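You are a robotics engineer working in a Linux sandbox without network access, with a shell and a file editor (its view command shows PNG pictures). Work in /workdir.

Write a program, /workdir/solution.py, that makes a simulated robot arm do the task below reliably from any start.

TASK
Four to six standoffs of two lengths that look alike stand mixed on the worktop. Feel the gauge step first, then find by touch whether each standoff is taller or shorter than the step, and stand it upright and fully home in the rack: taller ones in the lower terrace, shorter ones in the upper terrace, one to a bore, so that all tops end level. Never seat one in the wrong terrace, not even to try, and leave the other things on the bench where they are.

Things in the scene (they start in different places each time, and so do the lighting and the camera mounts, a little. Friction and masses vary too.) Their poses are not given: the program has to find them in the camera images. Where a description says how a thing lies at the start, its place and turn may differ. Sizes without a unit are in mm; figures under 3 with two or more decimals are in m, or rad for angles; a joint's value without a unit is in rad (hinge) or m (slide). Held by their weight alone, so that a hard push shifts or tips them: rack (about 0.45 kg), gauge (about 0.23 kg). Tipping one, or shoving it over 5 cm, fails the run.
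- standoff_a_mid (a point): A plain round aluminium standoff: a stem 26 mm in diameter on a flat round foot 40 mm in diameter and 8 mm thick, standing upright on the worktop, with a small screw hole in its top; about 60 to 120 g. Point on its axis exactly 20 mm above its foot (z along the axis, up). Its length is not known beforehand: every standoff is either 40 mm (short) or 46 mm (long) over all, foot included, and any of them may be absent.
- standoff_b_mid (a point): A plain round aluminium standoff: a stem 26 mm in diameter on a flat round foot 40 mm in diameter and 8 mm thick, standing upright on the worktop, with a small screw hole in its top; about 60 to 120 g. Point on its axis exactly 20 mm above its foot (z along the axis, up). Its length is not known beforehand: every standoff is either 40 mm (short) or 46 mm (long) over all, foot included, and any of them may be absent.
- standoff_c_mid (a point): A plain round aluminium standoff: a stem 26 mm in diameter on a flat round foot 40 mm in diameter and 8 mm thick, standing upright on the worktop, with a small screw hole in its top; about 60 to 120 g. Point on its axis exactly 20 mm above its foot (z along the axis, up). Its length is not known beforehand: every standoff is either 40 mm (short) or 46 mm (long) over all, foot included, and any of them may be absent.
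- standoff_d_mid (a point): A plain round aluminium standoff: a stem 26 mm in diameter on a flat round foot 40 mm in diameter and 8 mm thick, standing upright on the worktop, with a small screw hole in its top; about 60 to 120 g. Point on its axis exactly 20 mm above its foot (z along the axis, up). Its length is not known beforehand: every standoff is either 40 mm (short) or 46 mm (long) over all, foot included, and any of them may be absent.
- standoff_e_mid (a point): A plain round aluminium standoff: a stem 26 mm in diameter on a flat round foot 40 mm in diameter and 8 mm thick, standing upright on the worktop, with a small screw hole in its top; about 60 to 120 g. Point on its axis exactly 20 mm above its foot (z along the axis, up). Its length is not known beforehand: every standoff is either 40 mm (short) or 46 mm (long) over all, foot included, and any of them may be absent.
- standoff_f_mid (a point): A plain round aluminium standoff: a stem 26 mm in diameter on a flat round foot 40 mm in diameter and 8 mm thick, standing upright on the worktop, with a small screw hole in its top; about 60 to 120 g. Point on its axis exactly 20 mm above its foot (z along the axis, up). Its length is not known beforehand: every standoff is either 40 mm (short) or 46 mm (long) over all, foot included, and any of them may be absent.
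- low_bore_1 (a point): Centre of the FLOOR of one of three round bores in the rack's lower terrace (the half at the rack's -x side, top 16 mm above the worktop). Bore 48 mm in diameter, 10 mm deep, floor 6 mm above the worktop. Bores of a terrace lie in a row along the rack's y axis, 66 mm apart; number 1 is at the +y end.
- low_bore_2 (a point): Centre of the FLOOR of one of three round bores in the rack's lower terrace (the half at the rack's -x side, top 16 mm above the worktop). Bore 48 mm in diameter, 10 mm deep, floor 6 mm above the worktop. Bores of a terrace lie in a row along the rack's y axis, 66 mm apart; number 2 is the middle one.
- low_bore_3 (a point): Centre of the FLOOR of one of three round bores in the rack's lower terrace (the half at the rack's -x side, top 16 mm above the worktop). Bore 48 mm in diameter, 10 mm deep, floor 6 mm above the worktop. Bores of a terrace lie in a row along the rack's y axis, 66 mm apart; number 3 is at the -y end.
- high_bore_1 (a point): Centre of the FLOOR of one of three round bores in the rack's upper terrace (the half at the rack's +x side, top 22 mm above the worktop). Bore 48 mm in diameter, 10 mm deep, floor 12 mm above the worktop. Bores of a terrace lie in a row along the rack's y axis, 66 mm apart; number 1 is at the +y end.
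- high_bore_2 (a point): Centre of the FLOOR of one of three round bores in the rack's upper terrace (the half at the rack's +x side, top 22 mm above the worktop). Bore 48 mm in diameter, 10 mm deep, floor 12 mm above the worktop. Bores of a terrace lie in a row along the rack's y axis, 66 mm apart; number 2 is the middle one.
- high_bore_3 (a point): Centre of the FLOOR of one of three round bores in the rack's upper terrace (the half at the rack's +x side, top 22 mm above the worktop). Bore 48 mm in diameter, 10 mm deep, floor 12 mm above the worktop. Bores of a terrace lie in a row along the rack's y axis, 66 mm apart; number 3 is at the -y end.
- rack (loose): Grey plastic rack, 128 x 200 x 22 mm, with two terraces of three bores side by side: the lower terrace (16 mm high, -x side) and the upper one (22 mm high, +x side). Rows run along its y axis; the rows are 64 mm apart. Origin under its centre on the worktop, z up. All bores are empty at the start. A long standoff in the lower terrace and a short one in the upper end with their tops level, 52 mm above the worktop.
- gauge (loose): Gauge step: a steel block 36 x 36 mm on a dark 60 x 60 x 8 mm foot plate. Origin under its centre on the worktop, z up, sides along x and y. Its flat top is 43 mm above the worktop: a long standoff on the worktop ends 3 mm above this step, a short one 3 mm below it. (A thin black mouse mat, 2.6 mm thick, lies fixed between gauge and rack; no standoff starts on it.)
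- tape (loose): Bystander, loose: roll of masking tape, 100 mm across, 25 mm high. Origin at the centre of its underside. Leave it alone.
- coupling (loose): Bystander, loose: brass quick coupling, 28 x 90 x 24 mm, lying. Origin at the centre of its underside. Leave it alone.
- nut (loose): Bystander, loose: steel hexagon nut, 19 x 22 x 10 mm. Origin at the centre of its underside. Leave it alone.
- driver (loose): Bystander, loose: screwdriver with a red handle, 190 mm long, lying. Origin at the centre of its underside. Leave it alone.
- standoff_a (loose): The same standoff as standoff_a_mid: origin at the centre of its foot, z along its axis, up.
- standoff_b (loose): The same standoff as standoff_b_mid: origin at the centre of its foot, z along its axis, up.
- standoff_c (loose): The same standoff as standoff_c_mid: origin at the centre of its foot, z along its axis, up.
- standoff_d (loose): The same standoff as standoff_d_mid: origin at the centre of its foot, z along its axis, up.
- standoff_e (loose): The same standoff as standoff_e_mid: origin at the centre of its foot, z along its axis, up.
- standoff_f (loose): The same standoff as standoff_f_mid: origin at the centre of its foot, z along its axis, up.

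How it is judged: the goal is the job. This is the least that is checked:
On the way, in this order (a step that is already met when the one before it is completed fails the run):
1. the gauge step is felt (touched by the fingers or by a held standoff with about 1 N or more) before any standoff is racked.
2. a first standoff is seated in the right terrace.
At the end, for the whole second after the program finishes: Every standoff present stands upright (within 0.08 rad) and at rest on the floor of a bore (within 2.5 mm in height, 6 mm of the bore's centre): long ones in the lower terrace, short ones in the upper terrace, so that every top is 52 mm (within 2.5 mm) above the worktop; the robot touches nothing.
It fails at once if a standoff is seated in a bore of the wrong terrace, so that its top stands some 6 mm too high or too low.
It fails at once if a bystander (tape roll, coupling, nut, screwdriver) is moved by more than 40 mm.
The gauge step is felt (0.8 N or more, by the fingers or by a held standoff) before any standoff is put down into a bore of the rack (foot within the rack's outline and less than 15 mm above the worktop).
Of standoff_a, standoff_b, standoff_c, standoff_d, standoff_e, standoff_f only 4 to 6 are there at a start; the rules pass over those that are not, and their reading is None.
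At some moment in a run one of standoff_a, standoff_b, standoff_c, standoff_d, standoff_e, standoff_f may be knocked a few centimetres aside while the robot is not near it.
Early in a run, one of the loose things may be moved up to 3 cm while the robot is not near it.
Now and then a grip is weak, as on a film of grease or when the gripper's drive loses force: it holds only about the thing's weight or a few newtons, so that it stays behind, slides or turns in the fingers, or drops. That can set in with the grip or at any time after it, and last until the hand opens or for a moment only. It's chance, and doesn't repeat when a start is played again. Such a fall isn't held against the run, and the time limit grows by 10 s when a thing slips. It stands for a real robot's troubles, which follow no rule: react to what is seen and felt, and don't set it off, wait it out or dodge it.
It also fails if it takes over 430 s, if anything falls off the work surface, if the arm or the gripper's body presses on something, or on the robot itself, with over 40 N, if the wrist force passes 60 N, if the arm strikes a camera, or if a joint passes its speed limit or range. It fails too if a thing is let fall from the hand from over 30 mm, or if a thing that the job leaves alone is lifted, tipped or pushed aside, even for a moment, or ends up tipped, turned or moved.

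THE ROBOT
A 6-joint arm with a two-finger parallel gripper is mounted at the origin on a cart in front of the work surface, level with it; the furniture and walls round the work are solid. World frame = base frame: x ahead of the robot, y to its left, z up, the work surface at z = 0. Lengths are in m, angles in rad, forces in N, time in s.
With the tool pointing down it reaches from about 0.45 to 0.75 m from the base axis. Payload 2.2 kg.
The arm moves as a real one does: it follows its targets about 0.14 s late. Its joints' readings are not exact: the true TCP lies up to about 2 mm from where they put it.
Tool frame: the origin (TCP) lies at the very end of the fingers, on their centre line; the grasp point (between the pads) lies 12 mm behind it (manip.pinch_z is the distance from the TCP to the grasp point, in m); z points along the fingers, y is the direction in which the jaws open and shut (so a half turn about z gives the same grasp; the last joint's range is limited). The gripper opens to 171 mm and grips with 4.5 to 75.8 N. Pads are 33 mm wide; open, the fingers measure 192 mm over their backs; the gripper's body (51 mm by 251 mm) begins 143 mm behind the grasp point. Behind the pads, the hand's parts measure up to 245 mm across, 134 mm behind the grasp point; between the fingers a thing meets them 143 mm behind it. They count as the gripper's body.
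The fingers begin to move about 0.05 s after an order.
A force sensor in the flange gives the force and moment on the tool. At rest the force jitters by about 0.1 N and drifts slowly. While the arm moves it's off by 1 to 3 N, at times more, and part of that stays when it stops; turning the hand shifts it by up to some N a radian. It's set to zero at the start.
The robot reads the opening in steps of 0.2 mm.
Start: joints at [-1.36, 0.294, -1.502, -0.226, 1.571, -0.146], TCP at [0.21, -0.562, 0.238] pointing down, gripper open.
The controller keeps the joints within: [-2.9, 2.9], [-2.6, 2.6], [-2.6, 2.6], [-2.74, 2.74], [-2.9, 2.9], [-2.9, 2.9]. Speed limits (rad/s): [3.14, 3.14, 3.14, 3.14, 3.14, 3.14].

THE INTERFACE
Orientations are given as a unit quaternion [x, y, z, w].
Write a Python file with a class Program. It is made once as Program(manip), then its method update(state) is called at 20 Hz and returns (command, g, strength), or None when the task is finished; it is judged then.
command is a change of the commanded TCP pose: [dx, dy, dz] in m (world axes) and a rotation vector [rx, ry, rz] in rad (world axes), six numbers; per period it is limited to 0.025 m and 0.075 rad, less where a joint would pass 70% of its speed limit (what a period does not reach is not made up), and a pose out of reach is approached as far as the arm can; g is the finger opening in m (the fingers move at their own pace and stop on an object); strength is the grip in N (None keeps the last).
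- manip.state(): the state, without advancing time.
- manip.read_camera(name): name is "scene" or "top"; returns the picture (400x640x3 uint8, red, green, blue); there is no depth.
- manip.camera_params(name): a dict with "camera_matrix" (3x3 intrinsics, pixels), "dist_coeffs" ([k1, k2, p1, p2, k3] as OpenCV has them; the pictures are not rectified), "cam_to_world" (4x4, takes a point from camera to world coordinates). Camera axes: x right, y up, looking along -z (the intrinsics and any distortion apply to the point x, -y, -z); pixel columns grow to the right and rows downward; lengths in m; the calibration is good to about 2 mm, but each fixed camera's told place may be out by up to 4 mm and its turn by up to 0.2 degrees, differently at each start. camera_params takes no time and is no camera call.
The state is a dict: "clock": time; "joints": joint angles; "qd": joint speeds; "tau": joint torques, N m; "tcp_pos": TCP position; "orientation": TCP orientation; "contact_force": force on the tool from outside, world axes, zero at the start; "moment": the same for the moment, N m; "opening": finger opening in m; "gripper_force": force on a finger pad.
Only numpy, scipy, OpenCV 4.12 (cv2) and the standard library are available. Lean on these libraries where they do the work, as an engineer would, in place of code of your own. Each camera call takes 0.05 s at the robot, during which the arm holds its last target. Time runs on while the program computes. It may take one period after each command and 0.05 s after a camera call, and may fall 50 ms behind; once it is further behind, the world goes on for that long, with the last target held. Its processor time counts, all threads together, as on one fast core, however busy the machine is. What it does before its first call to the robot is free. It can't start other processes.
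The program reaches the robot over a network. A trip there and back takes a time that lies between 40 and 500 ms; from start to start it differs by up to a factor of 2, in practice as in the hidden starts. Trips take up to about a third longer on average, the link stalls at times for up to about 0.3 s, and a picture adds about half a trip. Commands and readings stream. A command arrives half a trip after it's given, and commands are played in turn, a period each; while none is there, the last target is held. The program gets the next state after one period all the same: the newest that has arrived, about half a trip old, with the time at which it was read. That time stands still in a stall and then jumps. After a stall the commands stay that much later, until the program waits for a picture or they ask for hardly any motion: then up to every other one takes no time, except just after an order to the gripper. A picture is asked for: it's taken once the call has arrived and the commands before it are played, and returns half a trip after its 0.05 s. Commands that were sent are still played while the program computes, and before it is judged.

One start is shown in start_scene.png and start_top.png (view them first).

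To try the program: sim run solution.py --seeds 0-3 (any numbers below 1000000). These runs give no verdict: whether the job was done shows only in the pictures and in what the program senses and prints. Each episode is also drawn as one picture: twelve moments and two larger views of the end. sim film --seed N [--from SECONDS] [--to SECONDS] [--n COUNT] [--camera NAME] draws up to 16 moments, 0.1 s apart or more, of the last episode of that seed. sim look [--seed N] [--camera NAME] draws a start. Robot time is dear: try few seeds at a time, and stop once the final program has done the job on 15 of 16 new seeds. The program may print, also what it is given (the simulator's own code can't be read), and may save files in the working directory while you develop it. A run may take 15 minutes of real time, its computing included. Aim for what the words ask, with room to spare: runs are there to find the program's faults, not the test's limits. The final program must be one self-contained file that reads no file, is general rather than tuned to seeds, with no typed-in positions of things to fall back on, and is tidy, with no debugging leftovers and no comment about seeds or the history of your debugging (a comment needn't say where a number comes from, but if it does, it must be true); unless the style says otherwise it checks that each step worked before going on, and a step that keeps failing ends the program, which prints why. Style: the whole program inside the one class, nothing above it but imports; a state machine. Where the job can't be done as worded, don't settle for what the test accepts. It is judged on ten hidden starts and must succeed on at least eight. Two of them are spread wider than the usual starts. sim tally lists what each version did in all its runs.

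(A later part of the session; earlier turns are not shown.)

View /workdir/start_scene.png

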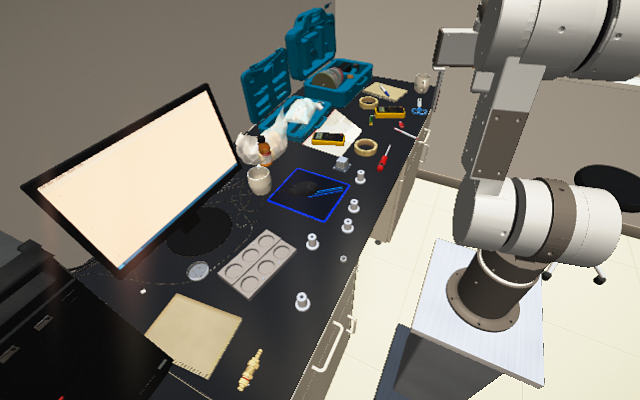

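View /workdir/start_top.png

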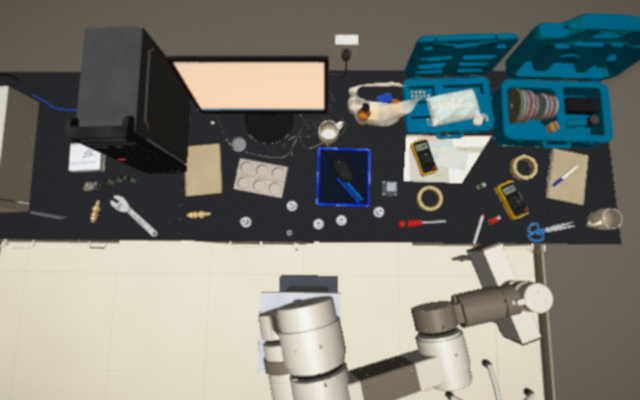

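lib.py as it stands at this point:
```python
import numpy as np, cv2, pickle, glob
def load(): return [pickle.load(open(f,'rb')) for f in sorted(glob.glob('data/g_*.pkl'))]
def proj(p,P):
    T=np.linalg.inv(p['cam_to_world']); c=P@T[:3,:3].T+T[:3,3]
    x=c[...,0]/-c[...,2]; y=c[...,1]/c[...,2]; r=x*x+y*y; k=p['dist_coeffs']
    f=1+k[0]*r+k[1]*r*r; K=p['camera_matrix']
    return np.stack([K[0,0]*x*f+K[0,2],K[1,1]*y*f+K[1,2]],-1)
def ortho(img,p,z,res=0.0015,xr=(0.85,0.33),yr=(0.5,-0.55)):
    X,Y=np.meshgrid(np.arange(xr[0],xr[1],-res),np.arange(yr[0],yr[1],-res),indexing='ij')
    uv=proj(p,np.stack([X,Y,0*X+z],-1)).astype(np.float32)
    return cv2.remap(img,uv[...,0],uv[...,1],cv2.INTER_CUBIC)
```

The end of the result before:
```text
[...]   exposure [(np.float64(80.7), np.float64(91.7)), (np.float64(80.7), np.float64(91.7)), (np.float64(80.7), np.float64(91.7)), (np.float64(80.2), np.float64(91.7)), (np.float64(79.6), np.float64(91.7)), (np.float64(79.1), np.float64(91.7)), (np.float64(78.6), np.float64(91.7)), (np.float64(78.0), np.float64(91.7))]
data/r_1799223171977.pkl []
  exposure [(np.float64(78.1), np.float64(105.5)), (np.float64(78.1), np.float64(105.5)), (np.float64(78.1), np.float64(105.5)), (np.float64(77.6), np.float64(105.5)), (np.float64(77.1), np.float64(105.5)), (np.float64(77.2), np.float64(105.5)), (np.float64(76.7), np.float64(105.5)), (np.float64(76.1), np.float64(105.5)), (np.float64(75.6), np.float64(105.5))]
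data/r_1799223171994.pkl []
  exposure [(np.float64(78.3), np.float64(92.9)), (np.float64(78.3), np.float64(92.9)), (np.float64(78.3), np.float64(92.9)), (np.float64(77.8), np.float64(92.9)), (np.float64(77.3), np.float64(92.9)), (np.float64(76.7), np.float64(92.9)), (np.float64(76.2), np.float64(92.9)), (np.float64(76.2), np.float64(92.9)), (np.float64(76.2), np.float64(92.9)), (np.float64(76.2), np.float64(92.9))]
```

```bash
cd /workdir; cp solution.py v1.py; cat > solution.py <<'E'
import cv2
import numpy as np
from scipy import ndimage, sparse
from scipy.sparse import csgraph
from scipy.spatial.transform import Rotation


class Program:
    """Sorts standoffs into the rack by feeling their tops against the gauge step.

    A state machine. Each state is a generator method that yields one command per
    period and returns the name of the next state:

        survey -> feel_gauge -> survey
        survey -> feel_standoff -> grip -> carry -> insert -> check_top -> survey
        survey -> fetch -> stand_up -> survey     (a standoff that is fallen or hard to get at)
        survey -> finish

    The cameras only say where things are; a standoff's length is decided by touch.
    A step that fails raises Fault, which leads to recover and a new survey; a step
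    that keeps failing leads to give_up. Places on the bench are complex, x + iy.
    """

    class Fault(Exception):
        """A step did not work; the message says how."""

    # The things (m, rad).
    FOOT_R, FOOT_H, STEM_R, HOLE_R = 0.020, 0.008, 0.013, 0.004
    STEP_H, LEVEL_H, MID_H = 0.043, 0.052, 0.020
    LENGTH = {"long": 0.046, "short": 0.040}
    ROW_X = {"long": -0.032, "short": 0.032}
    FLOOR = {"long": 0.006, "short": 0.012}
    BORE_Y = (0.0, 0.066, -0.066)
    BORE_R, BORE_DEPTH = 0.024, 0.010
    RACK_X, RACK_Y = 0.064, 0.100
    FEWEST = 4
    LYING = 1.77                                # tilt of a standoff on its side
    RIGHTS_ITSELF = 0.5                         # tilt from which it drops back on its foot

    # The robot.
    DT = 0.05
    TIME_LIMIT = 430.0
    NEAREST, FARTHEST = 0.403, 0.76             # reach with the hand upright
    HAND_LENGTH = 0.318                         # fingertips to wrist
    MAX_LEAN = 0.7
    LOOKOUT, LOOKOUT_Z = 0.22 - 0.47j, 0.14     # the arm hides none of the bench here
    TRAVEL_Z, CARRY_Z = 0.090, 0.075            # fingertips; a held foot clears all tops
    GRIP_H = 0.017                              # fingertips above a held standoff's foot
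    PAD_HALF, FINGER = 0.0165, 0.0105           # half a pad's width, a finger's thickness
    WIDE, NARROW = 0.052, 0.040                 # openings round a stem
    STRENGTH = 16.0
    TRIES = 4

    # The pictures.
    CELL = 0.0025
    BLUR = 1.0                                  # pixels; the scene picture is softened to match
    CIRCLE = np.exp(2j * np.pi * np.arange(20) / 20)

    def __init__(self, manip):
        self.manip = manip
        self.cameras = {name: self.make_camera(name) for name in ("top", "scene")}
        x, y = np.mgrid[0.25:0.85:self.CELL, -0.65:0.65:self.CELL]
        self.grid = x + 1j * y
        self.pictures = {}
        self.backdrops = {}         # the pictures with the standoffs painted out

        self.now = manip.state()
        self.position = np.array(self.now["tcp_pos"], float)    # commanded pose
        self.turn = Rotation.from_quat(self.now["orientation"])
        self.opening = 0.0

        self.rack = self.gauge = None               # each (place, yaw)
        self.clutter = self.solid = None            # masks on the grid
        self.standoffs = []                         # upright and off the rack
        self.doubtful, self.false_places = [], []   # top at an odd height, no top at all
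        self.count = self.FEWEST
        self.filled, self.rejected = set(), set()   # bores, each (length, y in the rack)
        self.step_z = None          # the arm's reading with the fingertips on the step
        self.marker = None          # where the fingers have just centred a standoff
        self.calibrated = False
        self.slipped = False
        self.target = self.kind = self.bore = None
        self.stray = None           # middle and axis of the standoff to fetch
        self.held = None            # middle and axis of the held one, in the tool frame
        self.faults, self.reason = {}, None

        self.state = "survey"
        self.running = self.survey()

    def update(self, state):
        self.now = state
        while self.state is not None:
            try:
                return next(self.running), self.opening, self.STRENGTH
            except StopIteration as end:
                self.state = end.value
            except self.Fault as fault:
                self.state = self.after_fault(str(fault))
            if self.state is not None:
                self.running = getattr(self, self.state)()
        return None

    def after_fault(self, what):
        self.say(f"{self.state}: {what}")
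        self.faults[what] = self.faults.get(what, 0) + 1
        if self.faults[what] >= self.TRIES:
            self.reason = f"{what}, {self.faults[what]} times"
        return "give_up" if self.faults[what] > self.TRIES else "recover"

    def say(self, text):
        print(f"{self.now['clock']:6.1f} s  {text}")

    # ------------------------------------------------------------------ states

    def survey(self):
        """Look at the whole bench afresh and choose what to do next."""
        self.opening = 0.0
        yield from self.travel(self.LOOKOUT, self.LOOKOUT_Z, self.upright(0.0))
        self.take_pictures()
        if self.marker is not None:
            self.calibrate()
        self.find_things()
        self.count = max(self.count, len(self.standoffs) + len(self.filled))
        missing = len(self.standoffs) + len(self.filled) < self.count
        if not self.backdrops or not (missing or self.filled):
            self.paint_backdrops()
        if self.step_z is None:
            return "feel_gauge"
        if not (missing or self.standoffs):
            return "finish"
        if self.now["clock"] > self.TIME_LIMIT - 25:
            self.reason = "out of time"
            return "give_up"

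        self.stray = self.find_stray() if missing else None
        if self.stray is not None:
            self.bore = self.bore_holding(*self.stray)
            return "fetch" if self.bore is None else "check_top"
        if not self.standoffs:
            raise self.Fault("a standoff is missing")
        self.target = min(self.standoffs, key=lambda p: (self.awkward(p), abs(p - self.rack[0])))
        if self.awkward(self.target):
            self.stray = (np.array([self.target.real, self.target.imag, self.MID_H]), np.eye(3)[2])
            return "fetch"
        return "feel_standoff"

    def feel_gauge(self):
        if self.gauge is None:
            raise self.Fault("the gauge is not to be seen")
        place, yaw = self.gauge
        yield from self.travel(place, self.TRAVEL_Z, self.upright(yaw))
        z = yield from self.feel(self.STEP_H + 0.006, self.STEP_H - 0.005, 0.004)
        if z is None:
            raise self.Fault("no step felt where the gauge was seen")
        self.step_z = z
        self.say(f"gauge step felt at {z * 1000:.1f} mm")
        return "survey"

    def feel_standoff(self):
        """Touch the top with shut fingers and compare its height with the step's."""
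        yaw, _ = self.pinch_yaw(self.target, twice=True)
        yield from self.travel(self.target, self.TRAVEL_Z, self.upright(yaw))
        start = 0.018 if self.slipped else 0.0075       # a dropped one may stand on something
        z = yield from self.feel(self.step_z + start, self.step_z - 0.006, 0.005)
        if z is None:
            self.false_places.append(self.target)
            raise self.Fault("no top felt where a standoff was seen")
        excess = z - self.step_z
        self.kind = "long" if excess > 0 else "short"
        if abs(self.STEP_H + excess - self.LENGTH[self.kind]) > 0.0013:
            self.doubtful.append(self.target)
            raise self.Fault("a top is at neither length")
        self.say(f"top {excess * 1000:+.1f} mm from the step: {self.kind}")
        return "grip"

    def grip(self):
        """Pinch the stem from two sides in turn, which centres it in the hand.

        The first one so centred is left standing, to tie the cameras to the arm.
        """
        top, z = self.height(self.LENGTH[self.kind]), self.height(self.GRIP_H)
        yield from self.straddle(top, z)
        yield from self.pinch()
        yield from self.set_fingers(self.NARROW)
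        turn = self.upright(self.yaw() - np.copysign(np.pi / 2, self.yaw()))
        sweep = np.hypot(self.PAD_HALF, self.NARROW / 2 + self.FINGER)
        if abs(self.neighbours(self.target)).min(initial=1) > sweep + 0.005:
            yield from self.move(turn=turn)
        else:
            yield from self.move(z=self.CARRY_Z)
            yield from self.move(turn=turn)
            yield from self.straddle(top, z)
        yield from self.pinch()
        if not self.calibrated:
            self.marker = self.place()
            yield from self.set_fingers(self.NARROW)
            yield from self.move(z=self.TRAVEL_Z)
            return "survey"
        self.take_hold(self.position + [0, 0, self.MID_H - self.GRIP_H], np.eye(3)[2])
        return "carry"

    def carry(self):
        """Take it over a free bore of its terrace, the middle one first."""
        free = [(self.kind, y) for y in self.BORE_Y if (self.kind, y) not in self.filled]
        if not free:
            raise self.Fault("no bore is free for this length")
        self.bore = min(free, key=lambda b: (b[1] != 0, abs(self.bore_place(b) - self.target)))
        yield from self.convey(self.bore_place(self.bore), self.upright(self.rack[1] % np.pi - np.pi
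                               if self.rack[1] % np.pi > np.pi / 2 else self.rack[1] % np.pi))
        return "insert"

    def insert(self):
        """Lower the foot to the bore's floor and let go."""
        home = self.height(self.FLOOR[self.kind] + self.GRIP_H)
        z = yield from self.feel(home + 0.026, home - 0.002, 0.008)
        if z is not None and z > home + 0.7 * self.BORE_DEPTH:
            yield from self.search_bore(z)
        yield from self.let_go()
        return "check_top"

    def check_top(self):
        """A standoff that is fully home in the right terrace ends at the common level."""
        level, place = self.height(self.LEVEL_H), self.bore_place(self.bore)
        if abs(self.place() - place) > self.BORE_R:
            yield from self.travel(place, self.TRAVEL_Z, self.upright(0.0))
        yield from self.move(z=level + 0.014)
        yield from self.set_fingers(0.0)
        z = yield from self.feel(level + 0.014, level - 0.003, 0.006)
        if z is None or abs(z - level) > 0.0015:
            self.rejected.add(self.bore)
            raise self.Fault("a racked top is not level")
        self.filled.add(self.bore)
        self.faults.clear()
        self.say(f"seated, top {(z - level) * 1000:+.1f} mm from level")
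        return "survey"

    def fetch(self):
        """Take hold of a standoff that cannot be felt and gripped where it is."""
        middle, axis = self.stray
        tilt = np.arccos(axis[2])
        self.say(f"fetching a standoff tilted by {tilt:.2f} rad to a clear spot")
        if tilt > self.RIGHTS_ITSELF:
            point = middle + 0.011 * axis               # on the stem, the pads clear of the foot
            yaw, z = np.arctan(axis[1] / (axis[0] + 1e-9)), max(point[2] - 0.009, 0.005)
        else:
            point = middle + 0.008 * axis
            yaw, _ = self.pinch_yaw(complex(*point[:2]), twice=False)
            z = middle[2] - self.MID_H + self.GRIP_H + self.FOOT_R * np.sin(tilt)
        self.target = place = complex(*point[:2])
        self.rejected.clear()
        self.doubtful = [p for p in self.doubtful if abs(p - place) > self.FOOT_R]

        # Leaning the hand outward lets the fingers reach nearer to the base.
        lean = max(self.NEAREST - abs(place), 0) / self.HAND_LENGTH
        turn = self.leaning(lean, np.angle(place)) * self.upright(yaw)
        z += self.PAD_HALF * np.sin(lean)
        yield from self.travel(place, self.TRAVEL_Z + 0.01, turn)
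        yield from self.set_fingers(self.NARROW + 0.004)
        touch = yield from self.feel(self.height(middle[2] + 0.034), self.height(z), 0.009)
        if touch is not None and touch > self.height(z + 0.006):
            raise self.Fault("the fingers do not get round the stem")
        yield from self.settle()
        yield from self.pinch()
        self.take_hold(middle + [0, 0, self.height(0)], axis)
        return "stand_up"

    def stand_up(self):
        """Stand the held standoff on a clear spot of the bare worktop.

        One that is too far over to be righted by leaning the hand is first laid
        down there and gripped again with the hand leaning the other way.
        """
        spot = self.clear_spot()
        self.false_places = [p for p in self.false_places if abs(p - spot) > self.FOOT_R]
        tilt, heading = self.held_tilt()
        if tilt < self.RIGHTS_ITSELF:
            yield from self.convey(spot, self.turn)
            yield from self.set_down(spot, self.turn)
            return "survey"

        # The wrist leans freely across the arm, so the axis is turned that way.
        side = np.angle(spot) + np.array([-1, 1]) * np.pi / 2
        swing = np.angle(np.exp(1j * (side - heading)))
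        best = abs(self.yaw() + swing - np.angle(spot)).argmin()
        heading, turn = side[best], self.upright(self.yaw() + swing[best])
        yield from self.convey(spot, turn)
        tilt, _ = self.held_tilt()
        if tilt - self.MAX_LEAN > self.RIGHTS_ITSELF:
            yield from self.set_down(spot, self.leaning(self.LYING - tilt, heading) * turn)
            axis = self.leaning(self.LYING, heading).apply([0, 0, 1])
            middle = np.array([spot.real, spot.imag, self.height(self.depth_below_middle(axis))])
            point = middle + 0.007 * axis
            yield from self.move(complex(*point[:2]), point[2] - 0.0005,
                                 self.leaning(self.MAX_LEAN, heading) * turn)
            yield from self.pinch()
            self.take_hold(middle, axis)
            yield from self.move(z=self.height(0.045), speed=0.06)
            tilt, lean = self.LYING, self.MAX_LEAN
        else:
            lean = 0.0
        yield from self.set_down(spot, self.leaning(max(lean - tilt, -self.MAX_LEAN), heading) * turn)
        return "survey"

    def recover(self):
        """Get the hand empty and clear of the bench."""
        if self.held is not None:
            spot = self.clear_spot()
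            yield from self.convey(spot, self.turn)
            yield from self.set_down(spot, self.turn)
        yield from self.move(z=max(self.position[2], self.TRAVEL_Z + 0.01))
        return "survey" if self.reason is None else "give_up"

    def finish(self):
        yield from self.settle()
        self.say(f"done: {len(self.filled)} standoffs seated")

    def give_up(self):
        yield np.zeros(6)
        self.say(f"giving up with {len(self.filled)} seated: {self.reason}")

    # ------------------------------------------------------------- hand's work

    def feel(self, start, lowest, speed):
        """Creep down until something is touched, unload it and return the height, if any."""
        yield from self.move(z=start, speed=0.07)
        forces, deadline = [], np.inf
        while self.now["clock"] < deadline:
            step = min(speed * self.DT, self.position[2] - lowest)
            if step < 1e-6:
                deadline = min(deadline, self.now["clock"] + 1.3)
            yield self.command(self.position - [0, 0, step], self.turn)
            forces.append(self.now["contact_force"][2])
            push = min(forces[-2:]) - np.median(forces[:5])
            if self.held is not None:
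                touched = push > 2.5
            else:
                touched = push > 5 or push > 1.3 and self.now["gripper_force"] > 0.5
            if touched:
                z = self.now["tcp_pos"][2]
                yield from self.follow([], z + 0.0005, self.turn, 0.05)
                return z
        return None

    def search_bore(self, first):
        """The foot stopped early: it met the rim, or it has slid and is on the floor.

        A touch that is sure to be on the rim tells which; the floor is a bore's
        depth below that.
        """
        centre, row = self.place(), 1j * np.exp(1j * self.rack[1])
        if self.bore[1] > 0:
            row = -row
        above = first + self.BORE_DEPTH + 0.003
        yield from self.move(z=above)
        yield from self.move(centre + 0.014 * row)
        rim = yield from self.feel(above, first - 0.003, 0.006)
        if rim is None:
            rim = first
        enters = rim - 0.6 * self.BORE_DEPTH
        shifts = 0.005 * np.exp(2j * np.pi * np.array([0, 3, 1, 4, 2, 5]) / 6)
        if first < enters:
            shifts = [0]
        else:
            self.calibrated = False
        for shift in shifts:
            yield from self.move(z=rim + 0.003)
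            yield from self.move(centre + shift)
            z = yield from self.feel(rim + 0.003, rim - self.BORE_DEPTH - 0.002, 0.007)
            if z is None or z < enters:
                return
        raise self.Fault("the foot does not enter the bore")

    def straddle(self, top, z):
        """Lower the open fingers round a stem, pausing where one would land on its top."""
        yield from self.follow([], top + 0.005, self.turn, 0.06)
        yield from self.set_fingers(self.approach_opening())
        yield from self.move(z=top - 0.003, speed=0.04)
        yield from self.move(z=z, speed=0.06)

    def approach_opening(self):
        return self.NARROW + 0.004 if self.calibrated else self.WIDE

    def set_fingers(self, opening):
        self.opening = opening
        deadline = self.now["clock"] + 3
        while abs(self.now["opening"] - opening) > 0.002:
            if self.now["clock"] > deadline:
                raise self.Fault("the fingers are blocked")
            yield np.zeros(6)

    def pinch(self):
        """Shut the fingers and see that they have a stem between them."""
        before, self.opening = self.opening, 0.0
        deadline, firm = self.now["clock"] + 3, 0
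        while firm < 5:
            yield np.zeros(6)
            firm = firm + 1 if abs(self.now["opening"] - 2 * self.STEM_R) < 0.002 else 0
            if self.now["opening"] < self.STEM_R or self.now["clock"] > deadline:
                yield from self.set_fingers(before)
                raise self.Fault("no stem between the fingers")

    def take_hold(self, middle, axis):
        self.held = self.turn.inv().apply([middle - self.position, axis])

    def held_tilt(self):
        axis = self.turn.apply(self.held[1])
        return np.arccos(np.clip(axis[2], -1, 1)), np.arctan2(axis[1], axis[0])

    def let_go(self):
        yield from self.settle()
        self.held = None
        yield from self.set_fingers(self.NARROW)

    def convey(self, place, turn):
        """Lift the held standoff and take it to above a place."""
        route = self.plan_route(self.place(), place)
        yield from self.move(z=self.CARRY_Z, speed=0.06)
        yield from self.follow(route, self.CARRY_Z, turn, 0.16)
        yield from self.move(place, self.CARRY_Z, turn)

    def depth_below_middle(self, axis):
        """How far a standoff's lowest point is below its middle."""
        across = np.hypot(*axis[:2])
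        return max(self.FOOT_R * across + self.MID_H * axis[2],
                   self.FOOT_R * across + (self.MID_H - self.FOOT_H) * axis[2],
                   self.STEM_R * across + (self.MID_H - self.STEP_H) * axis[2])

    def set_down(self, spot, turn):
        """Turn the hand, lower the held standoff until it touches the worktop, and let go."""
        middle, axis = turn.apply(self.held)
        z = self.height(self.depth_below_middle(axis) - middle[2])
        yield from self.move(spot - complex(*middle[:2]), max(self.position[2], z + 0.02), turn)
        yield from self.feel(z + 0.018, z - 0.005, 0.008)
        yield from self.let_go()

    # ------------------------------------------------------------------ motion

    def place(self):
        return complex(*self.position[:2])

    def yaw(self):
        return np.angle(complex(*self.turn.apply([1, 0, 0])[:2]))

    def height(self, above_worktop):
        """The arm's reading for a height above the worktop, by way of the gauge step."""
        return self.step_z - self.STEP_H + above_worktop

    @staticmethod
    def upright(yaw):
        return Rotation.from_euler("xz", [np.pi, yaw])

    @staticmethod
    def leaning(angle, heading):
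        """The rotation that tips the upward direction toward a heading."""
        return Rotation.from_rotvec(angle * np.array([-np.sin(heading), np.cos(heading), 0]))

    def command(self, position, turn):
        """One period's command; every motion passes here, so a lost standoff stops it."""
        if self.held is not None and self.now["opening"] < self.STEM_R:
            self.held, self.slipped = None, True
            raise self.Fault("the standoff slipped from the fingers")
        change = np.r_[position - self.position, (turn * self.turn.inv()).as_rotvec()]
        self.position, self.turn = np.array(position), turn
        return change

    def follow(self, route, z, turn, speed):
        """Stream a smooth move along a list of places, changing height and turn on the way."""
        route = np.array([self.place(), *route])
        along = np.r_[0, np.cumsum(abs(np.diff(route)) + 1e-9)]
        z0, turn0 = self.position[2], self.turn
        rotation = (turn * turn0.inv()).as_rotvec()
        length = np.hypot(along[-1], z - z0)
        if length < 1e-4 and np.linalg.norm(rotation) < 1e-3:
            return
        cruise = max(length / speed, abs(rotation[2]) / 1.1, np.hypot(*rotation[:2]) / 0.45)
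        ramp = np.clip(np.sqrt((length + 0.2 * np.hypot(*rotation[:2])) / 0.6), 0.15, 0.6)
        t = np.arange(self.DT / 2, max(cruise, ramp) + ramp, self.DT)
        pace = np.sin(np.pi / 2 * np.minimum(np.minimum(t, t[::-1]) / ramp, 1)) ** 2
        for share in np.cumsum(pace) / pace.sum():
            p = np.interp(share * along[-1], along, route)
            yield self.command([p.real, p.imag, z0 + share * (z - z0)],
                               Rotation.from_rotvec(share * rotation) * turn0)

    def settle(self):
        """Wait until the arm has reached the commanded pose, or has come to rest off it."""
        start = self.now["clock"]
        while True:
            yield self.command(self.position, self.turn)
            turn = Rotation.from_quat(self.now["orientation"])
            pace, waited = np.abs(self.now["qd"]).max(), self.now["clock"] - start
            if (np.linalg.norm(self.now["tcp_pos"] - self.position) < 0.0006
                    and (turn * self.turn.inv()).magnitude() < 0.004 and pace < 0.03):
                return True
            if waited > 1.6 and pace < 0.004 or waited > 4:
                return False

    def move(self, place=None, z=None, turn=None, speed=0.12):
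        """Move in a straight line and see that the arm gets there."""
        place = self.place() if place is None else place
        z = self.position[2] if z is None else z
        turn = self.turn if turn is None else turn
        for _ in range(3):
            yield from self.follow([place], z, turn, speed)
            if (yield from self.settle()):
                return
            if self.now["contact_force"][2] > 4:
                raise self.Fault("something is in the way")
            # At rest and free: the controller's target is where the arm now stands.
            self.position = np.array(self.now["tcp_pos"], float)
            self.turn = Rotation.from_quat(self.now["orientation"])
        raise self.Fault("the arm does not reach its target")

    def travel(self, place, z, turn):
        """Rise clear of the things, then swing the empty hand round the base to a place."""
        opening, self.opening = self.opening, self.opening if self.position[2] >= self.CARRY_Z \
            else self.now["opening"]
        yield from self.follow([], max(self.position[2], self.TRAVEL_Z), self.turn, 0.12)
        self.opening = opening
        arc = np.exp(np.linspace(np.log(self.place()), np.log(place), 30))
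        yield from self.follow(arc, z, turn, 0.35)
        yield from self.move(place, z, turn)

    # ---------------------------------------------------------------- planning

    def bore_place(self, bore):
        return self.rack[0] + complex(self.ROW_X[bore[0]], bore[1]) * np.exp(1j * self.rack[1])

    def off_rack(self, places):
        """Distance outside the rack's outline."""
        local = (places - self.rack[0]) * np.exp(-1j * self.rack[1])
        return self.block(local, self.RACK_X, self.RACK_Y)

    def bore_holding(self, middle, axis):
        """The bore in which a standoff seems to stand, unless touch has said otherwise."""
        for bore in ((kind, y) for kind in self.ROW_X for y in self.BORE_Y):
            if (bore not in self.rejected | self.filled and axis[2] > np.cos(0.17)
                    and abs(complex(*middle[:2]) - self.bore_place(bore)) < 0.006):
                return bore
        return None

    def own_outline(self, place):
        """The cells that an upright standoff covers in the plan view."""
        top = self.cast(self.eye("top"), place, self.STEP_H - self.FOOT_H)
        return np.minimum(abs(self.grid - place) - self.FOOT_R, abs(self.grid - top) - self.STEM_R) < 0.006

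    def neighbours(self, place):
        """Offsets from a standoff to whatever near it a finger could strike."""
        if self.off_rack(place) < 0:
            tops = [self.bore_place(bore) + self.STEM_R * self.CIRCLE for bore in self.filled]
            return np.ravel(tops) - place
        offset = self.grid[self.solid & ~self.own_outline(place)] - place
        return offset[abs(offset) < 0.08]

    def pinch_yaw(self, place, twice):
        """The yaw that leaves the open fingers most room, and that room."""
        near, reach = self.neighbours(place), self.approach_opening() / 2 + self.FINGER

        def room(yaw):
            return min(self.block(near * np.exp(-1j * a), self.PAD_HALF, reach).min(initial=0.010)
                       for a in ((yaw, yaw + np.pi / 2) if twice else (yaw,)))

        if twice:
            yaws = np.outer([-1, 1], np.linspace(1, 3, 13) * np.pi / 4).ravel()
            liked = np.copysign(np.pi / 2, place.imag)
        else:
            liked = np.angle(place)
            yaws = liked + np.linspace(-1, 1, 25) * np.pi / 2
        yaw = max(yaws, key=lambda a: room(a) - 0.002 * abs(a - liked))
        return yaw, room(yaw)

    def awkward(self, place):
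        return bool(abs(place) < self.NEAREST or self.pinch_yaw(place, twice=True)[1] < 0.001
                    or any(abs(place - p) < self.STEM_R for p in self.doubtful))

    def clearance(self):
        """Each cell's distance from everything but the standoff being handled."""
        clutter = self.clutter & ((abs(self.grid - self.target) > 0.032) | (self.off_rack(self.grid) < 0))
        return ndimage.distance_transform_edt(~clutter, self.CELL)

    def clear_spot(self):
        """The nearest place with plenty of bare worktop round it and room to lean the hand."""
        merit = np.minimum(self.clearance(), 0.07) - 0.03 * abs(self.grid - self.place())
        handy = (abs(abs(self.grid) - 0.5) < 0.06) & (abs(np.angle(self.grid)) < 0.55)
        return self.grid[handy][merit[handy].argmax()]

    def plan_route(self, start, goal):
        """The cheapest way, where it costs to pass over what a dropped standoff should miss."""
        grid = self.grid[::4, ::4]

        def near(distance, span):
            return np.clip(1 - distance / span, 0, 1)

        cost = 1 + 5 * near(self.clearance()[::4, ::4], 0.045)
        cost += 100 * ((abs(grid) < self.NEAREST + 0.015) | (abs(grid) > self.FARTHEST - 0.02))
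        for bore in ((kind, y) for kind in self.ROW_X for y in self.BORE_Y):
            if bore[0] != self.kind or bore in self.filled:
                cost += 60 * near(abs(grid - self.bore_place(bore)), 0.055)
        for place in [*self.standoffs, self.gauge[0]]:
            if abs(place - self.target) > self.FOOT_R:
                cost += 40 * near(abs(grid - place), 0.06)

        index = np.arange(grid.size).reshape(grid.shape)
        pairs = [(index[1:], index[:-1]), (index[:, 1:], index[:, :-1]),
                 (index[1:, 1:], index[:-1, :-1]), (index[1:, :-1], index[:-1, 1:])]
        a, b = np.hstack([np.reshape(pair, (2, -1)) for pair in pairs])
        grid, cost = grid.ravel(), cost.ravel()
        graph = sparse.csr_matrix((abs(grid[a] - grid[b]) * (cost[a] + cost[b]), (a, b)),
                                  shape=(grid.size, grid.size))
        _, onward = csgraph.dijkstra(graph, False, abs(grid - goal).argmin(), True)
        route, node = [start], onward[abs(grid - start).argmin()]
        while node >= 0:
            route.append(grid[node])
            node = onward[node]
        route = np.array([start] * 6 + route[:-1] + [goal] * 6)
        return [*ndimage.gaussian_filter1d(route, 1.5, mode="nearest"), goal]

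    # -------------------------------------------------------------- perception

    def make_camera(self, name):
        """A camera's model, with the point of the worktop that each pixel looks at."""
        params = self.manip.camera_params(name)
        matrix, lens = np.array(params["camera_matrix"]), np.array(params["dist_coeffs"])
        pose = np.array(params["cam_to_world"])
        axes, eye = pose[:3, :3] * [1, -1, -1], pose[:3, 3]
        v, u = np.mgrid[:400, :640].astype(np.float32)
        xy = cv2.undistortPoints(np.dstack([u, v]).reshape(-1, 1, 2), matrix, lens)
        rays = np.dstack([xy.reshape(400, 640, 2), np.ones((400, 640))]) @ axes.T
        ground = eye[:2] - eye[2] * rays[..., :2] / np.minimum(rays[..., 2:], -0.05)
        return {"matrix": matrix, "lens": lens, "axes": axes, "eye": eye,
                "ground": ground.astype(np.float32), "shift": 0j}

    def eye(self, name):
        camera = self.cameras[name]
        return camera["eye"] + [camera["shift"].real, camera["shift"].imag, 0]

    def take_pictures(self):
        self.pictures = {name: self.manip.read_camera(name) for name in self.cameras}
        self.pictures["scene"] = cv2.GaussianBlur(self.pictures["scene"], (0, 0), 0.85 * self.BLUR)

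    def project(self, name, places, z):
        camera = self.cameras[name]
        points = np.stack(np.broadcast_arrays(places.real, places.imag, z), -1)
        local = (points - self.eye(name)) @ camera["axes"]
        xy = local[..., :2] / local[..., 2:]
        r2 = (xy ** 2).sum(-1, keepdims=True)
        xy = xy * (1 + camera["lens"][0] * r2 + camera["lens"][1] * r2 ** 2)
        return xy * camera["matrix"].diagonal()[:2] + camera["matrix"][:2, 2]

    def plan_view(self, picture, z):
        """A picture of the top camera, resampled on the grid at a height."""
        pixels = self.project("top", self.grid, z).astype(np.float32)
        return cv2.remap(picture.astype(np.float32), pixels, None, cv2.INTER_LINEAR)

    def stencil(self, radius):
        n = round(radius / self.CELL)
        x, y = np.mgrid[-n:n + 1, -n:n + 1] * self.CELL
        return x + 1j * y

    def likeness(self, image, shape, window):
        """Normalised correlation of a plan view with a bright shape, inside a window."""
        template = cv2.GaussianBlur(shape.astype(np.float32), (0, 0), 1.6)
        template = window * (template - template[window].mean())
        mean = window.astype(np.float32) / window.sum()
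        spread = cv2.filter2D(image ** 2, -1, mean) - cv2.filter2D(image, -1, mean) ** 2
        return cv2.filter2D(image, -1, template) / np.sqrt(
            (spread + 100) * window.sum() * (template ** 2).sum())

    def peaks(self, score, floor):
        """The local maxima within reach, best first, each (score, place)."""
        best = (score == ndimage.maximum_filter(score, 9)) & (score > floor)
        best &= (abs(self.grid) > self.NEAREST - 0.06) & (abs(self.grid) < self.FARTHEST + 0.02)
        return sorted(zip(score[best], self.grid[best]), key=lambda peak: -peak[0])

    def find_things(self):
        view = self.plan_view(self.pictures["top"], self.FOOT_H)
        grey = view.min(2)
        greyness = 2 * grey - view.max(2)       # bright only where there is little colour
        self.find_rack(greyness)
        bare = np.median(view[abs(self.grid - self.rack[0]) < 0.25], 0)
        self.clutter = ndimage.binary_opening(abs(view - bare).max(2) > 40)
        self.solid = ndimage.binary_opening(view[..., 0] > bare[0] + 50)    # without the blue mat

        p = self.stencil(0.028)
        score = self.likeness(grey, abs(p) < self.FOOT_R, abs(p) < 0.028)
        self.standoffs, gauges = [], []
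        for _, place in self.peaks(score, 0.45):
            face = greyness[abs(self.grid - place) < 0.016]
            if self.off_rack(place) < 0.008 or np.median(face) < bare.min() + 70:
                continue
            pose, misfit = self.fit(self.upright_model, [place.real, place.imag])
            place = complex(*pose)
            if misfit < 0.16:
                if all(abs(place - p) > self.STEM_R for p in self.standoffs + self.false_places):
                    self.standoffs.append(place)
            elif self.step_z is None:
                gauges += [self.fit(self.gauge_model, [*pose, yaw]) for yaw in (-0.4, 0.4)]
        if self.step_z is None:
            pose, misfit = min(gauges, key=lambda found: found[1], default=(None, 1))
            self.gauge = None if misfit > 0.25 else (
                complex(*pose[:2]), (pose[2] + np.pi / 4) % (np.pi / 2) - np.pi / 4)

        for name, picture in self.backdrops.items():
            change = cv2.absdiff(self.pictures[name], picture).max(2)
            if name == "scene":
                self.filled = {bore for bore in self.filled
                               if change[self.silhouettes(name, [self.seat(bore)], 0)].mean() > 6}

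    def find_rack(self, greyness):
        p, found = self.stencil(0.135), []
        for yaw in np.arange(-8, 8) * np.pi / 16 if self.rack is None else [self.rack[1]]:
            edge = self.block(p * np.exp(-1j * yaw), self.RACK_X, self.RACK_Y)
            score = self.likeness(greyness, edge < 0, edge < 0.015)
            found += [(*peak, yaw) for peak in self.peaks(score, 0.4)[:1]]
        if not found:
            raise self.Fault("the rack is not to be seen")
        _, place, yaw = max(found, key=lambda peak: peak[0])
        pose, misfit = self.fit(self.rack_model, [place.real, place.imag, yaw])
        if misfit > 0.3:
            raise self.Fault("the rack is not to be seen")
        if self.rack is None:
            # Only the slanting view shows which terrace is the higher one.
            both = [self.fit(self.rack_model, pose + [0, 0, a], ["scene"]) for a in (0, np.pi)]
            seen, _ = min(both, key=lambda fitted: fitted[1])
            pose, _ = self.fit(self.rack_model, [*pose[:2], seen[2]])
            self.cameras["scene"]["shift"] += complex(*(pose - seen)[:2])
        self.rack = (complex(*pose[:2]), pose[2])

    def calibrate(self):
        """Shift the cameras so that they see the centred standoff where the arm left it."""
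        marker, self.marker = self.marker, None
        pose, misfit = self.fit(self.upright_model, [marker.real, marker.imag])
        error = marker - complex(*pose)
        if misfit > 0.16 or abs(error) > 0.015:
            raise self.Fault("the centred standoff is not where it was left")
        for camera in self.cameras.values():
            camera["shift"] += error
        self.calibrated = True
        self.say(f"cameras shifted by {error.real * 1000:+.1f}, {error.imag * 1000:+.1f} mm")

    def seat(self, bore):
        return self.bore_place(bore), self.FLOOR[bore[0]]

    def silhouettes(self, name, stands, margin):
        """The pixels covered by upright standoffs, each given as (place, height of its foot)."""
        mask = np.zeros(self.pictures[name].shape[:2], np.uint8)
        radii = np.array([[self.FOOT_R], [self.FOOT_R], [self.STEM_R]]) + margin
        heights = np.array([[0], [self.FOOT_H], [self.LENGTH["long"]]])
        for place, z in stands:
            pixels = self.project(name, place + radii * self.CIRCLE, z + heights)
            cv2.fillConvexPoly(mask, cv2.convexHull(pixels.reshape(-1, 2).round().astype(np.int32)), 1)
        return mask > 0

    def paint_backdrops(self):
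        for name, picture in self.pictures.items():
            mask = self.silhouettes(name, [(place, 0) for place in self.standoffs], 0.009)
            self.backdrops[name] = cv2.inpaint(picture, mask.astype(np.uint8), 2, cv2.INPAINT_NS)

    def find_stray(self):
        """A standoff in any pose, from what differs from the empty bench: its middle and axis."""
        known = [(place, 0) for place in self.standoffs] + [self.seat(bore) for bore in self.filled]
        hidden = {name: self.silhouettes(name, known, 0.006) for name in self.cameras}
        change = self.pictures["top"].min(2).astype(np.float32) - self.backdrops["top"].min(2)
        change = np.where(change > 0, change, -0.5 * change).clip(0, 40) * ~hidden["top"]
        change = cv2.GaussianBlur(self.plan_view(change, self.MID_H), (0, 0), 0.011 / self.CELL)
        tilts = [0, *(0.25 * self.CIRCLE[::5]), *(self.LYING * self.CIRCLE[::2])]
        for _, place in self.peaks(change, 9)[:3]:
            views = [self.view(name, self.free_model, [place.real, place.imag], hidden[name])
                     for name in self.cameras]
            rises = (0, 0.008, 0.018) if self.off_rack(place) < self.FOOT_R else (0,)
            starts = [[place.real, place.imag, self.MID_H + rise, np.real(tilt), np.imag(tilt)]
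                      for tilt in tilts for rise in rises]
            starts.sort(key=lambda pose: self.unexplained(views, pose))
            poses = [self.refine(views, pose, [3e-4] * 3 + [0.015] * 2, 20)[0] for pose in starts[:4]]
            pose = min(poses, key=lambda pose: self.unexplained(views, pose))
            self.say(f"DBG stray {pose.round(4)} {[round(self.unexplained(views, p),3) for p in poses]}")
            if self.unexplained(views, pose) < 0.3 and 0.01 < pose[2] < 0.05:
                return pose[:3], self.standoff_frame(pose).apply([0, 0, 1])
        return None

    # ----------------------------------------------------------- model fitting

    def fit(self, model, pose, names=("top",)):
        views = [self.view(name, model, pose) for name in names]
        return self.refine(views, pose, [3e-4, 3e-4, 5e-3][:len(pose)], 2)

    def view(self, name, model, pose, hidden=None):
        """The part of a picture round a thing: (image, backdrop, usable pixels, draw).

        With a mask of hidden pixels the backdrop is the empty bench, else it is plain.
        """
        camera, eye = self.cameras[name], self.eye(name)
        span = 0.135 if model == self.rack_model else 0.05
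        pixels = self.project(name, complex(*pose[:2]) + span * self.CIRCLE, np.array([[0], [0.06]]))
        u0, v0 = np.clip(pixels.min((0, 1)).astype(int) - 2, 0, [630, 390])
        u1, v1 = np.maximum(pixels.max((0, 1)).astype(int) + 3, [u0 + 8, v0 + 8])
        part = np.s_[v0:v1, u0:u1]
        image = self.pictures[name][part].min(2).astype(np.float32)
        ground = cv2.resize(camera["ground"][part], None, fx=2, fy=2)
        ground = ground.view(np.complex64)[..., 0] + np.complex64(camera["shift"])
        soft = float(0.6 * np.linalg.norm(eye - [*pose[:2], 0]) / camera["matrix"][0, 0])

        def draw(pose):
            """The share of each pixel that each face covers; the backdrop's comes last."""
            left, cover = np.ones(ground.shape, np.float32), []
            for distance in model(ground, eye, pose)[::-1]:
                cover.append((np.clip(0.5 - distance / soft, 0, 1) * left).astype(np.float32))
                left = left - cover[-1]
            blurred = cv2.GaussianBlur(np.dstack([*cover, left]), (0, 0), 2 * self.BLUR)
            return cv2.resize(blurred, image.shape[::-1], interpolation=cv2.INTER_AREA)

        if hidden is None:
            return image, None, np.ones(image.shape, bool), draw
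        return image, self.backdrops[name][part].min(2).astype(np.float32), ~hidden[part], draw

    @staticmethod
    def shade(view, pose, tolerance):
        """Give each face of the drawn model the shade that suits the picture best."""
        image, backdrop, usable, draw = view
        cover = draw(pose)
        used = ndimage.binary_dilation(cover[..., -1] < 0.7, iterations=2) & usable
        faces, shades = cover[used], image[used]
        if backdrop is not None:
            faces, shades = faces[:, :-1], shades - faces[:, -1] * backdrop[used]
        weight = np.ones(len(shades))
        for _ in range(3):
            weighted = faces.T * weight
            solver = np.linalg.solve(weighted @ faces + 0.02 * np.eye(faces.shape[1]), weighted)
            tones = solver @ shades
            error = shades - faces @ tones
            weight = 1 / (1 + (error / (3 * np.median(abs(error)) + tolerance)) ** 2)

        def paint(cover):
            if backdrop is None:
                return cover @ tones
            return cover[..., :-1] @ tones + cover[..., -1] * backdrop

        return paint, paint(cover), used, weight, lambda change: change - faces @ (solver @ change)

    def refine(self, views, pose, steps, tolerance):
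        """Move a model until its drawing matches the pictures (robust Gauss-Newton).

        Returns the pose and the remaining misfit as a share of the contrast.
        """
        pose = np.array(pose, float)
        for _ in range(15):
            normal, pull, misfit = 1e-3 * np.eye(len(pose)), np.zeros(len(pose)), 0
            for view in views:
                image, _, _, draw = view
                paint, drawing, used, weight, beyond_shading = self.shade(view, pose, tolerance)
                if not used.any():
                    return pose, np.inf
                error = (image - drawing)[used]
                slopes = beyond_shading(np.array(
                    [(paint(draw(pose + step)) - drawing)[used] for step in np.diag(steps)]).T)
                normal += (slopes.T * weight) @ slopes
                pull += (slopes.T * weight) @ error
                misfit += np.quantile(abs(error), 0.65) / (image[used].std() + 1) / len(views)
            change = np.clip(np.linalg.solve(normal, pull), -10, 10)
            pose += change * steps
            if abs(change).max() < 0.2:
                break
        return pose, misfit

    def unexplained(self, views, pose):
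        """The share of the difference from the empty bench that a pose leaves unexplained."""
        shares = []
        for view in views:
            image, backdrop, usable, _ = view
            drawing = self.shade(view, pose, 50)[1]
            shares.append(((image - drawing)[usable] ** 2).sum()
                          / (((image - backdrop)[usable] ** 2).sum() + 1))
        return np.mean(shares)

    # A model lists a thing's faces from back to front, each as the signed distance of
    # the pixels' ground points from the face's outline as the eye casts it on the ground.

    @staticmethod
    def block(p, half_x, half_y):
        return np.maximum(abs(p.real) - half_x, abs(p.imag) - half_y)

    @staticmethod
    def cast(eye, places, z):
        foot = complex(*eye[:2])
        return foot + (places - foot) * eye[2] / (eye[2] - z)

    def outline(self, ground, eye, places, heights):
        """The convex hull of some points."""
        p = self.cast(eye, places, np.array(heights)).astype(np.complex64).reshape(-1, 1)
        hull = cv2.convexHull(p.view(np.float32)).view(np.complex64).ravel()
        along = np.exp(-1j * np.angle(np.roll(hull, -1) - hull))
        return -((ground - hull[:, None, None]) * along[:, None, None]).imag.min(0)

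    def box(self, ground, eye, pose, x_range, half_y, bottom, top):
        corners = np.add.outer(x_range, [-1j * half_y, 1j * half_y]).ravel()
        corners = complex(*pose[:2]) + corners * np.exp(1j * pose[2])
        return [self.outline(ground, eye, corners, [[bottom], [top]]),
                self.outline(ground, eye, corners, top)]

    def gauge_model(self, ground, eye, pose):
        return [*self.box(ground, eye, pose, (-0.030, 0.030), 0.030, 0, 0.008),
                *self.box(ground, eye, pose, (-0.018, 0.018), 0.018, 0.008, self.STEP_H)]

    def rack_model(self, ground, eye, pose):
        faces, bottom = [], 0
        for kind, x in (("long", -self.RACK_X), ("short", 0)):
            top = self.FLOOR[kind] + self.BORE_DEPTH
            bores = self.ROW_X[kind] + 1j * np.array(self.BORE_Y)
            bores = complex(*pose[:2]) + bores[:, None, None] * np.exp(1j * pose[2])
            rim, floor = (abs(ground - self.cast(eye, bores, z).astype(np.complex64)).min(0)
                          - float(self.BORE_R * eye[2] / (eye[2] - z)) for z in (top, self.FLOOR[kind]))
            faces += self.box(ground, eye, pose, (x, self.RACK_X), self.RACK_Y, bottom, top)
            faces += [rim, np.maximum(rim, floor)]
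            bottom = top
        return faces

    def standoff_frame(self, pose):
        return self.leaning(np.hypot(*pose[3:]), np.arctan2(pose[4], pose[3]))

    def free_model(self, ground, eye, pose):
        """A standoff of the mean length; the pose is its middle and its tilt toward x and y."""
        frame = self.standoff_frame(pose).as_matrix()
        circle = np.outer(self.CIRCLE.real, frame[:, 0]) + np.outer(self.CIRCLE.imag, frame[:, 1])

        def hull(radius, *heights):
            p = np.vstack([pose[:3] + radius * circle + (h - self.MID_H) * frame[:, 2] for h in heights])
            return self.outline(ground, eye, p[:, 0] + 1j * p[:, 1], p[:, 2])

        foot, stem = hull(self.FOOT_R, 0, self.FOOT_H), hull(self.STEM_R, self.FOOT_H, self.STEP_H)
        if (eye - pose[:3]) @ frame[:, 2] > 0:
            return [foot, hull(self.FOOT_R, self.FOOT_H), stem,
                    hull(self.STEM_R, self.STEP_H), hull(self.HOLE_R, self.STEP_H)]
        unseen = np.ones_like(foot)
        return [foot, hull(self.FOOT_R, 0), np.maximum(stem, -foot), unseen, unseen]

    def upright_model(self, ground, eye, pose):
        return self.free_model(ground, eye, np.array([*pose, self.MID_H, 0, 0]))
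E
cat > t3.py <<'E'
from lib import *; import time,sys
from solution import Program
np.set_printoptions(suppress=True,precision=4,linewidth=200)
class M:
    def __init__(s,d): s.d=d
    def camera_params(s,n): return s.d[n+'_p']
    def state(s): return s.d['state']
    def read_camera(s,n): return s.d[n][0]
class P(Program):
    def fit(s,model,pose,names=('top',)):
        r=super().fit(model,pose,names); s.dbg.append((model.__name__[:3]+names[0][0],*r)); return r
if __name__=='__main__':
  for i,d in enumerate(load()):
    p=P(M(d)); p.dbg=[]; p.take_pictures()
    t=time.process_time(); p.find_things(); print('seed',i,'%.2f s'%(time.process_time()-t),len(p.standoffs),np.round(p.gauge,3),np.round(p.cameras['scene']['shift'],4),[p.awkward(q) for q in p.standoffs])
    print('    ',' '.join('%s:%.3f'%(r[0],r[2]) for r in p.dbg))
  for f in sorted(glob.glob('data/r_*.pkl')):
    r=pickle.load(open(f,'rb')); d=dict(d,**{n+'_p':r['params'][n] for n in r['params']}); p=P(M(d)); print(f)
    for t,pic,sh,fl in r['pics']:
        p.dbg=[]; p.pictures=pic; p.filled=set(fl); p.find_things()
        if not p.backdrops: p.paint_backdrops(); p.step_z=.043
        print('  ',len(p.standoffs),len(p.filled),len(fl),np.round(p.rack[0]*1e3,1),round(p.rack[1],4),[int(p.awkward(q)) for q in p.standoffs],' '.join('%s:%.3f'%(r[0],r[2]) for r in p.dbg))
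E
python3 t3.py
```

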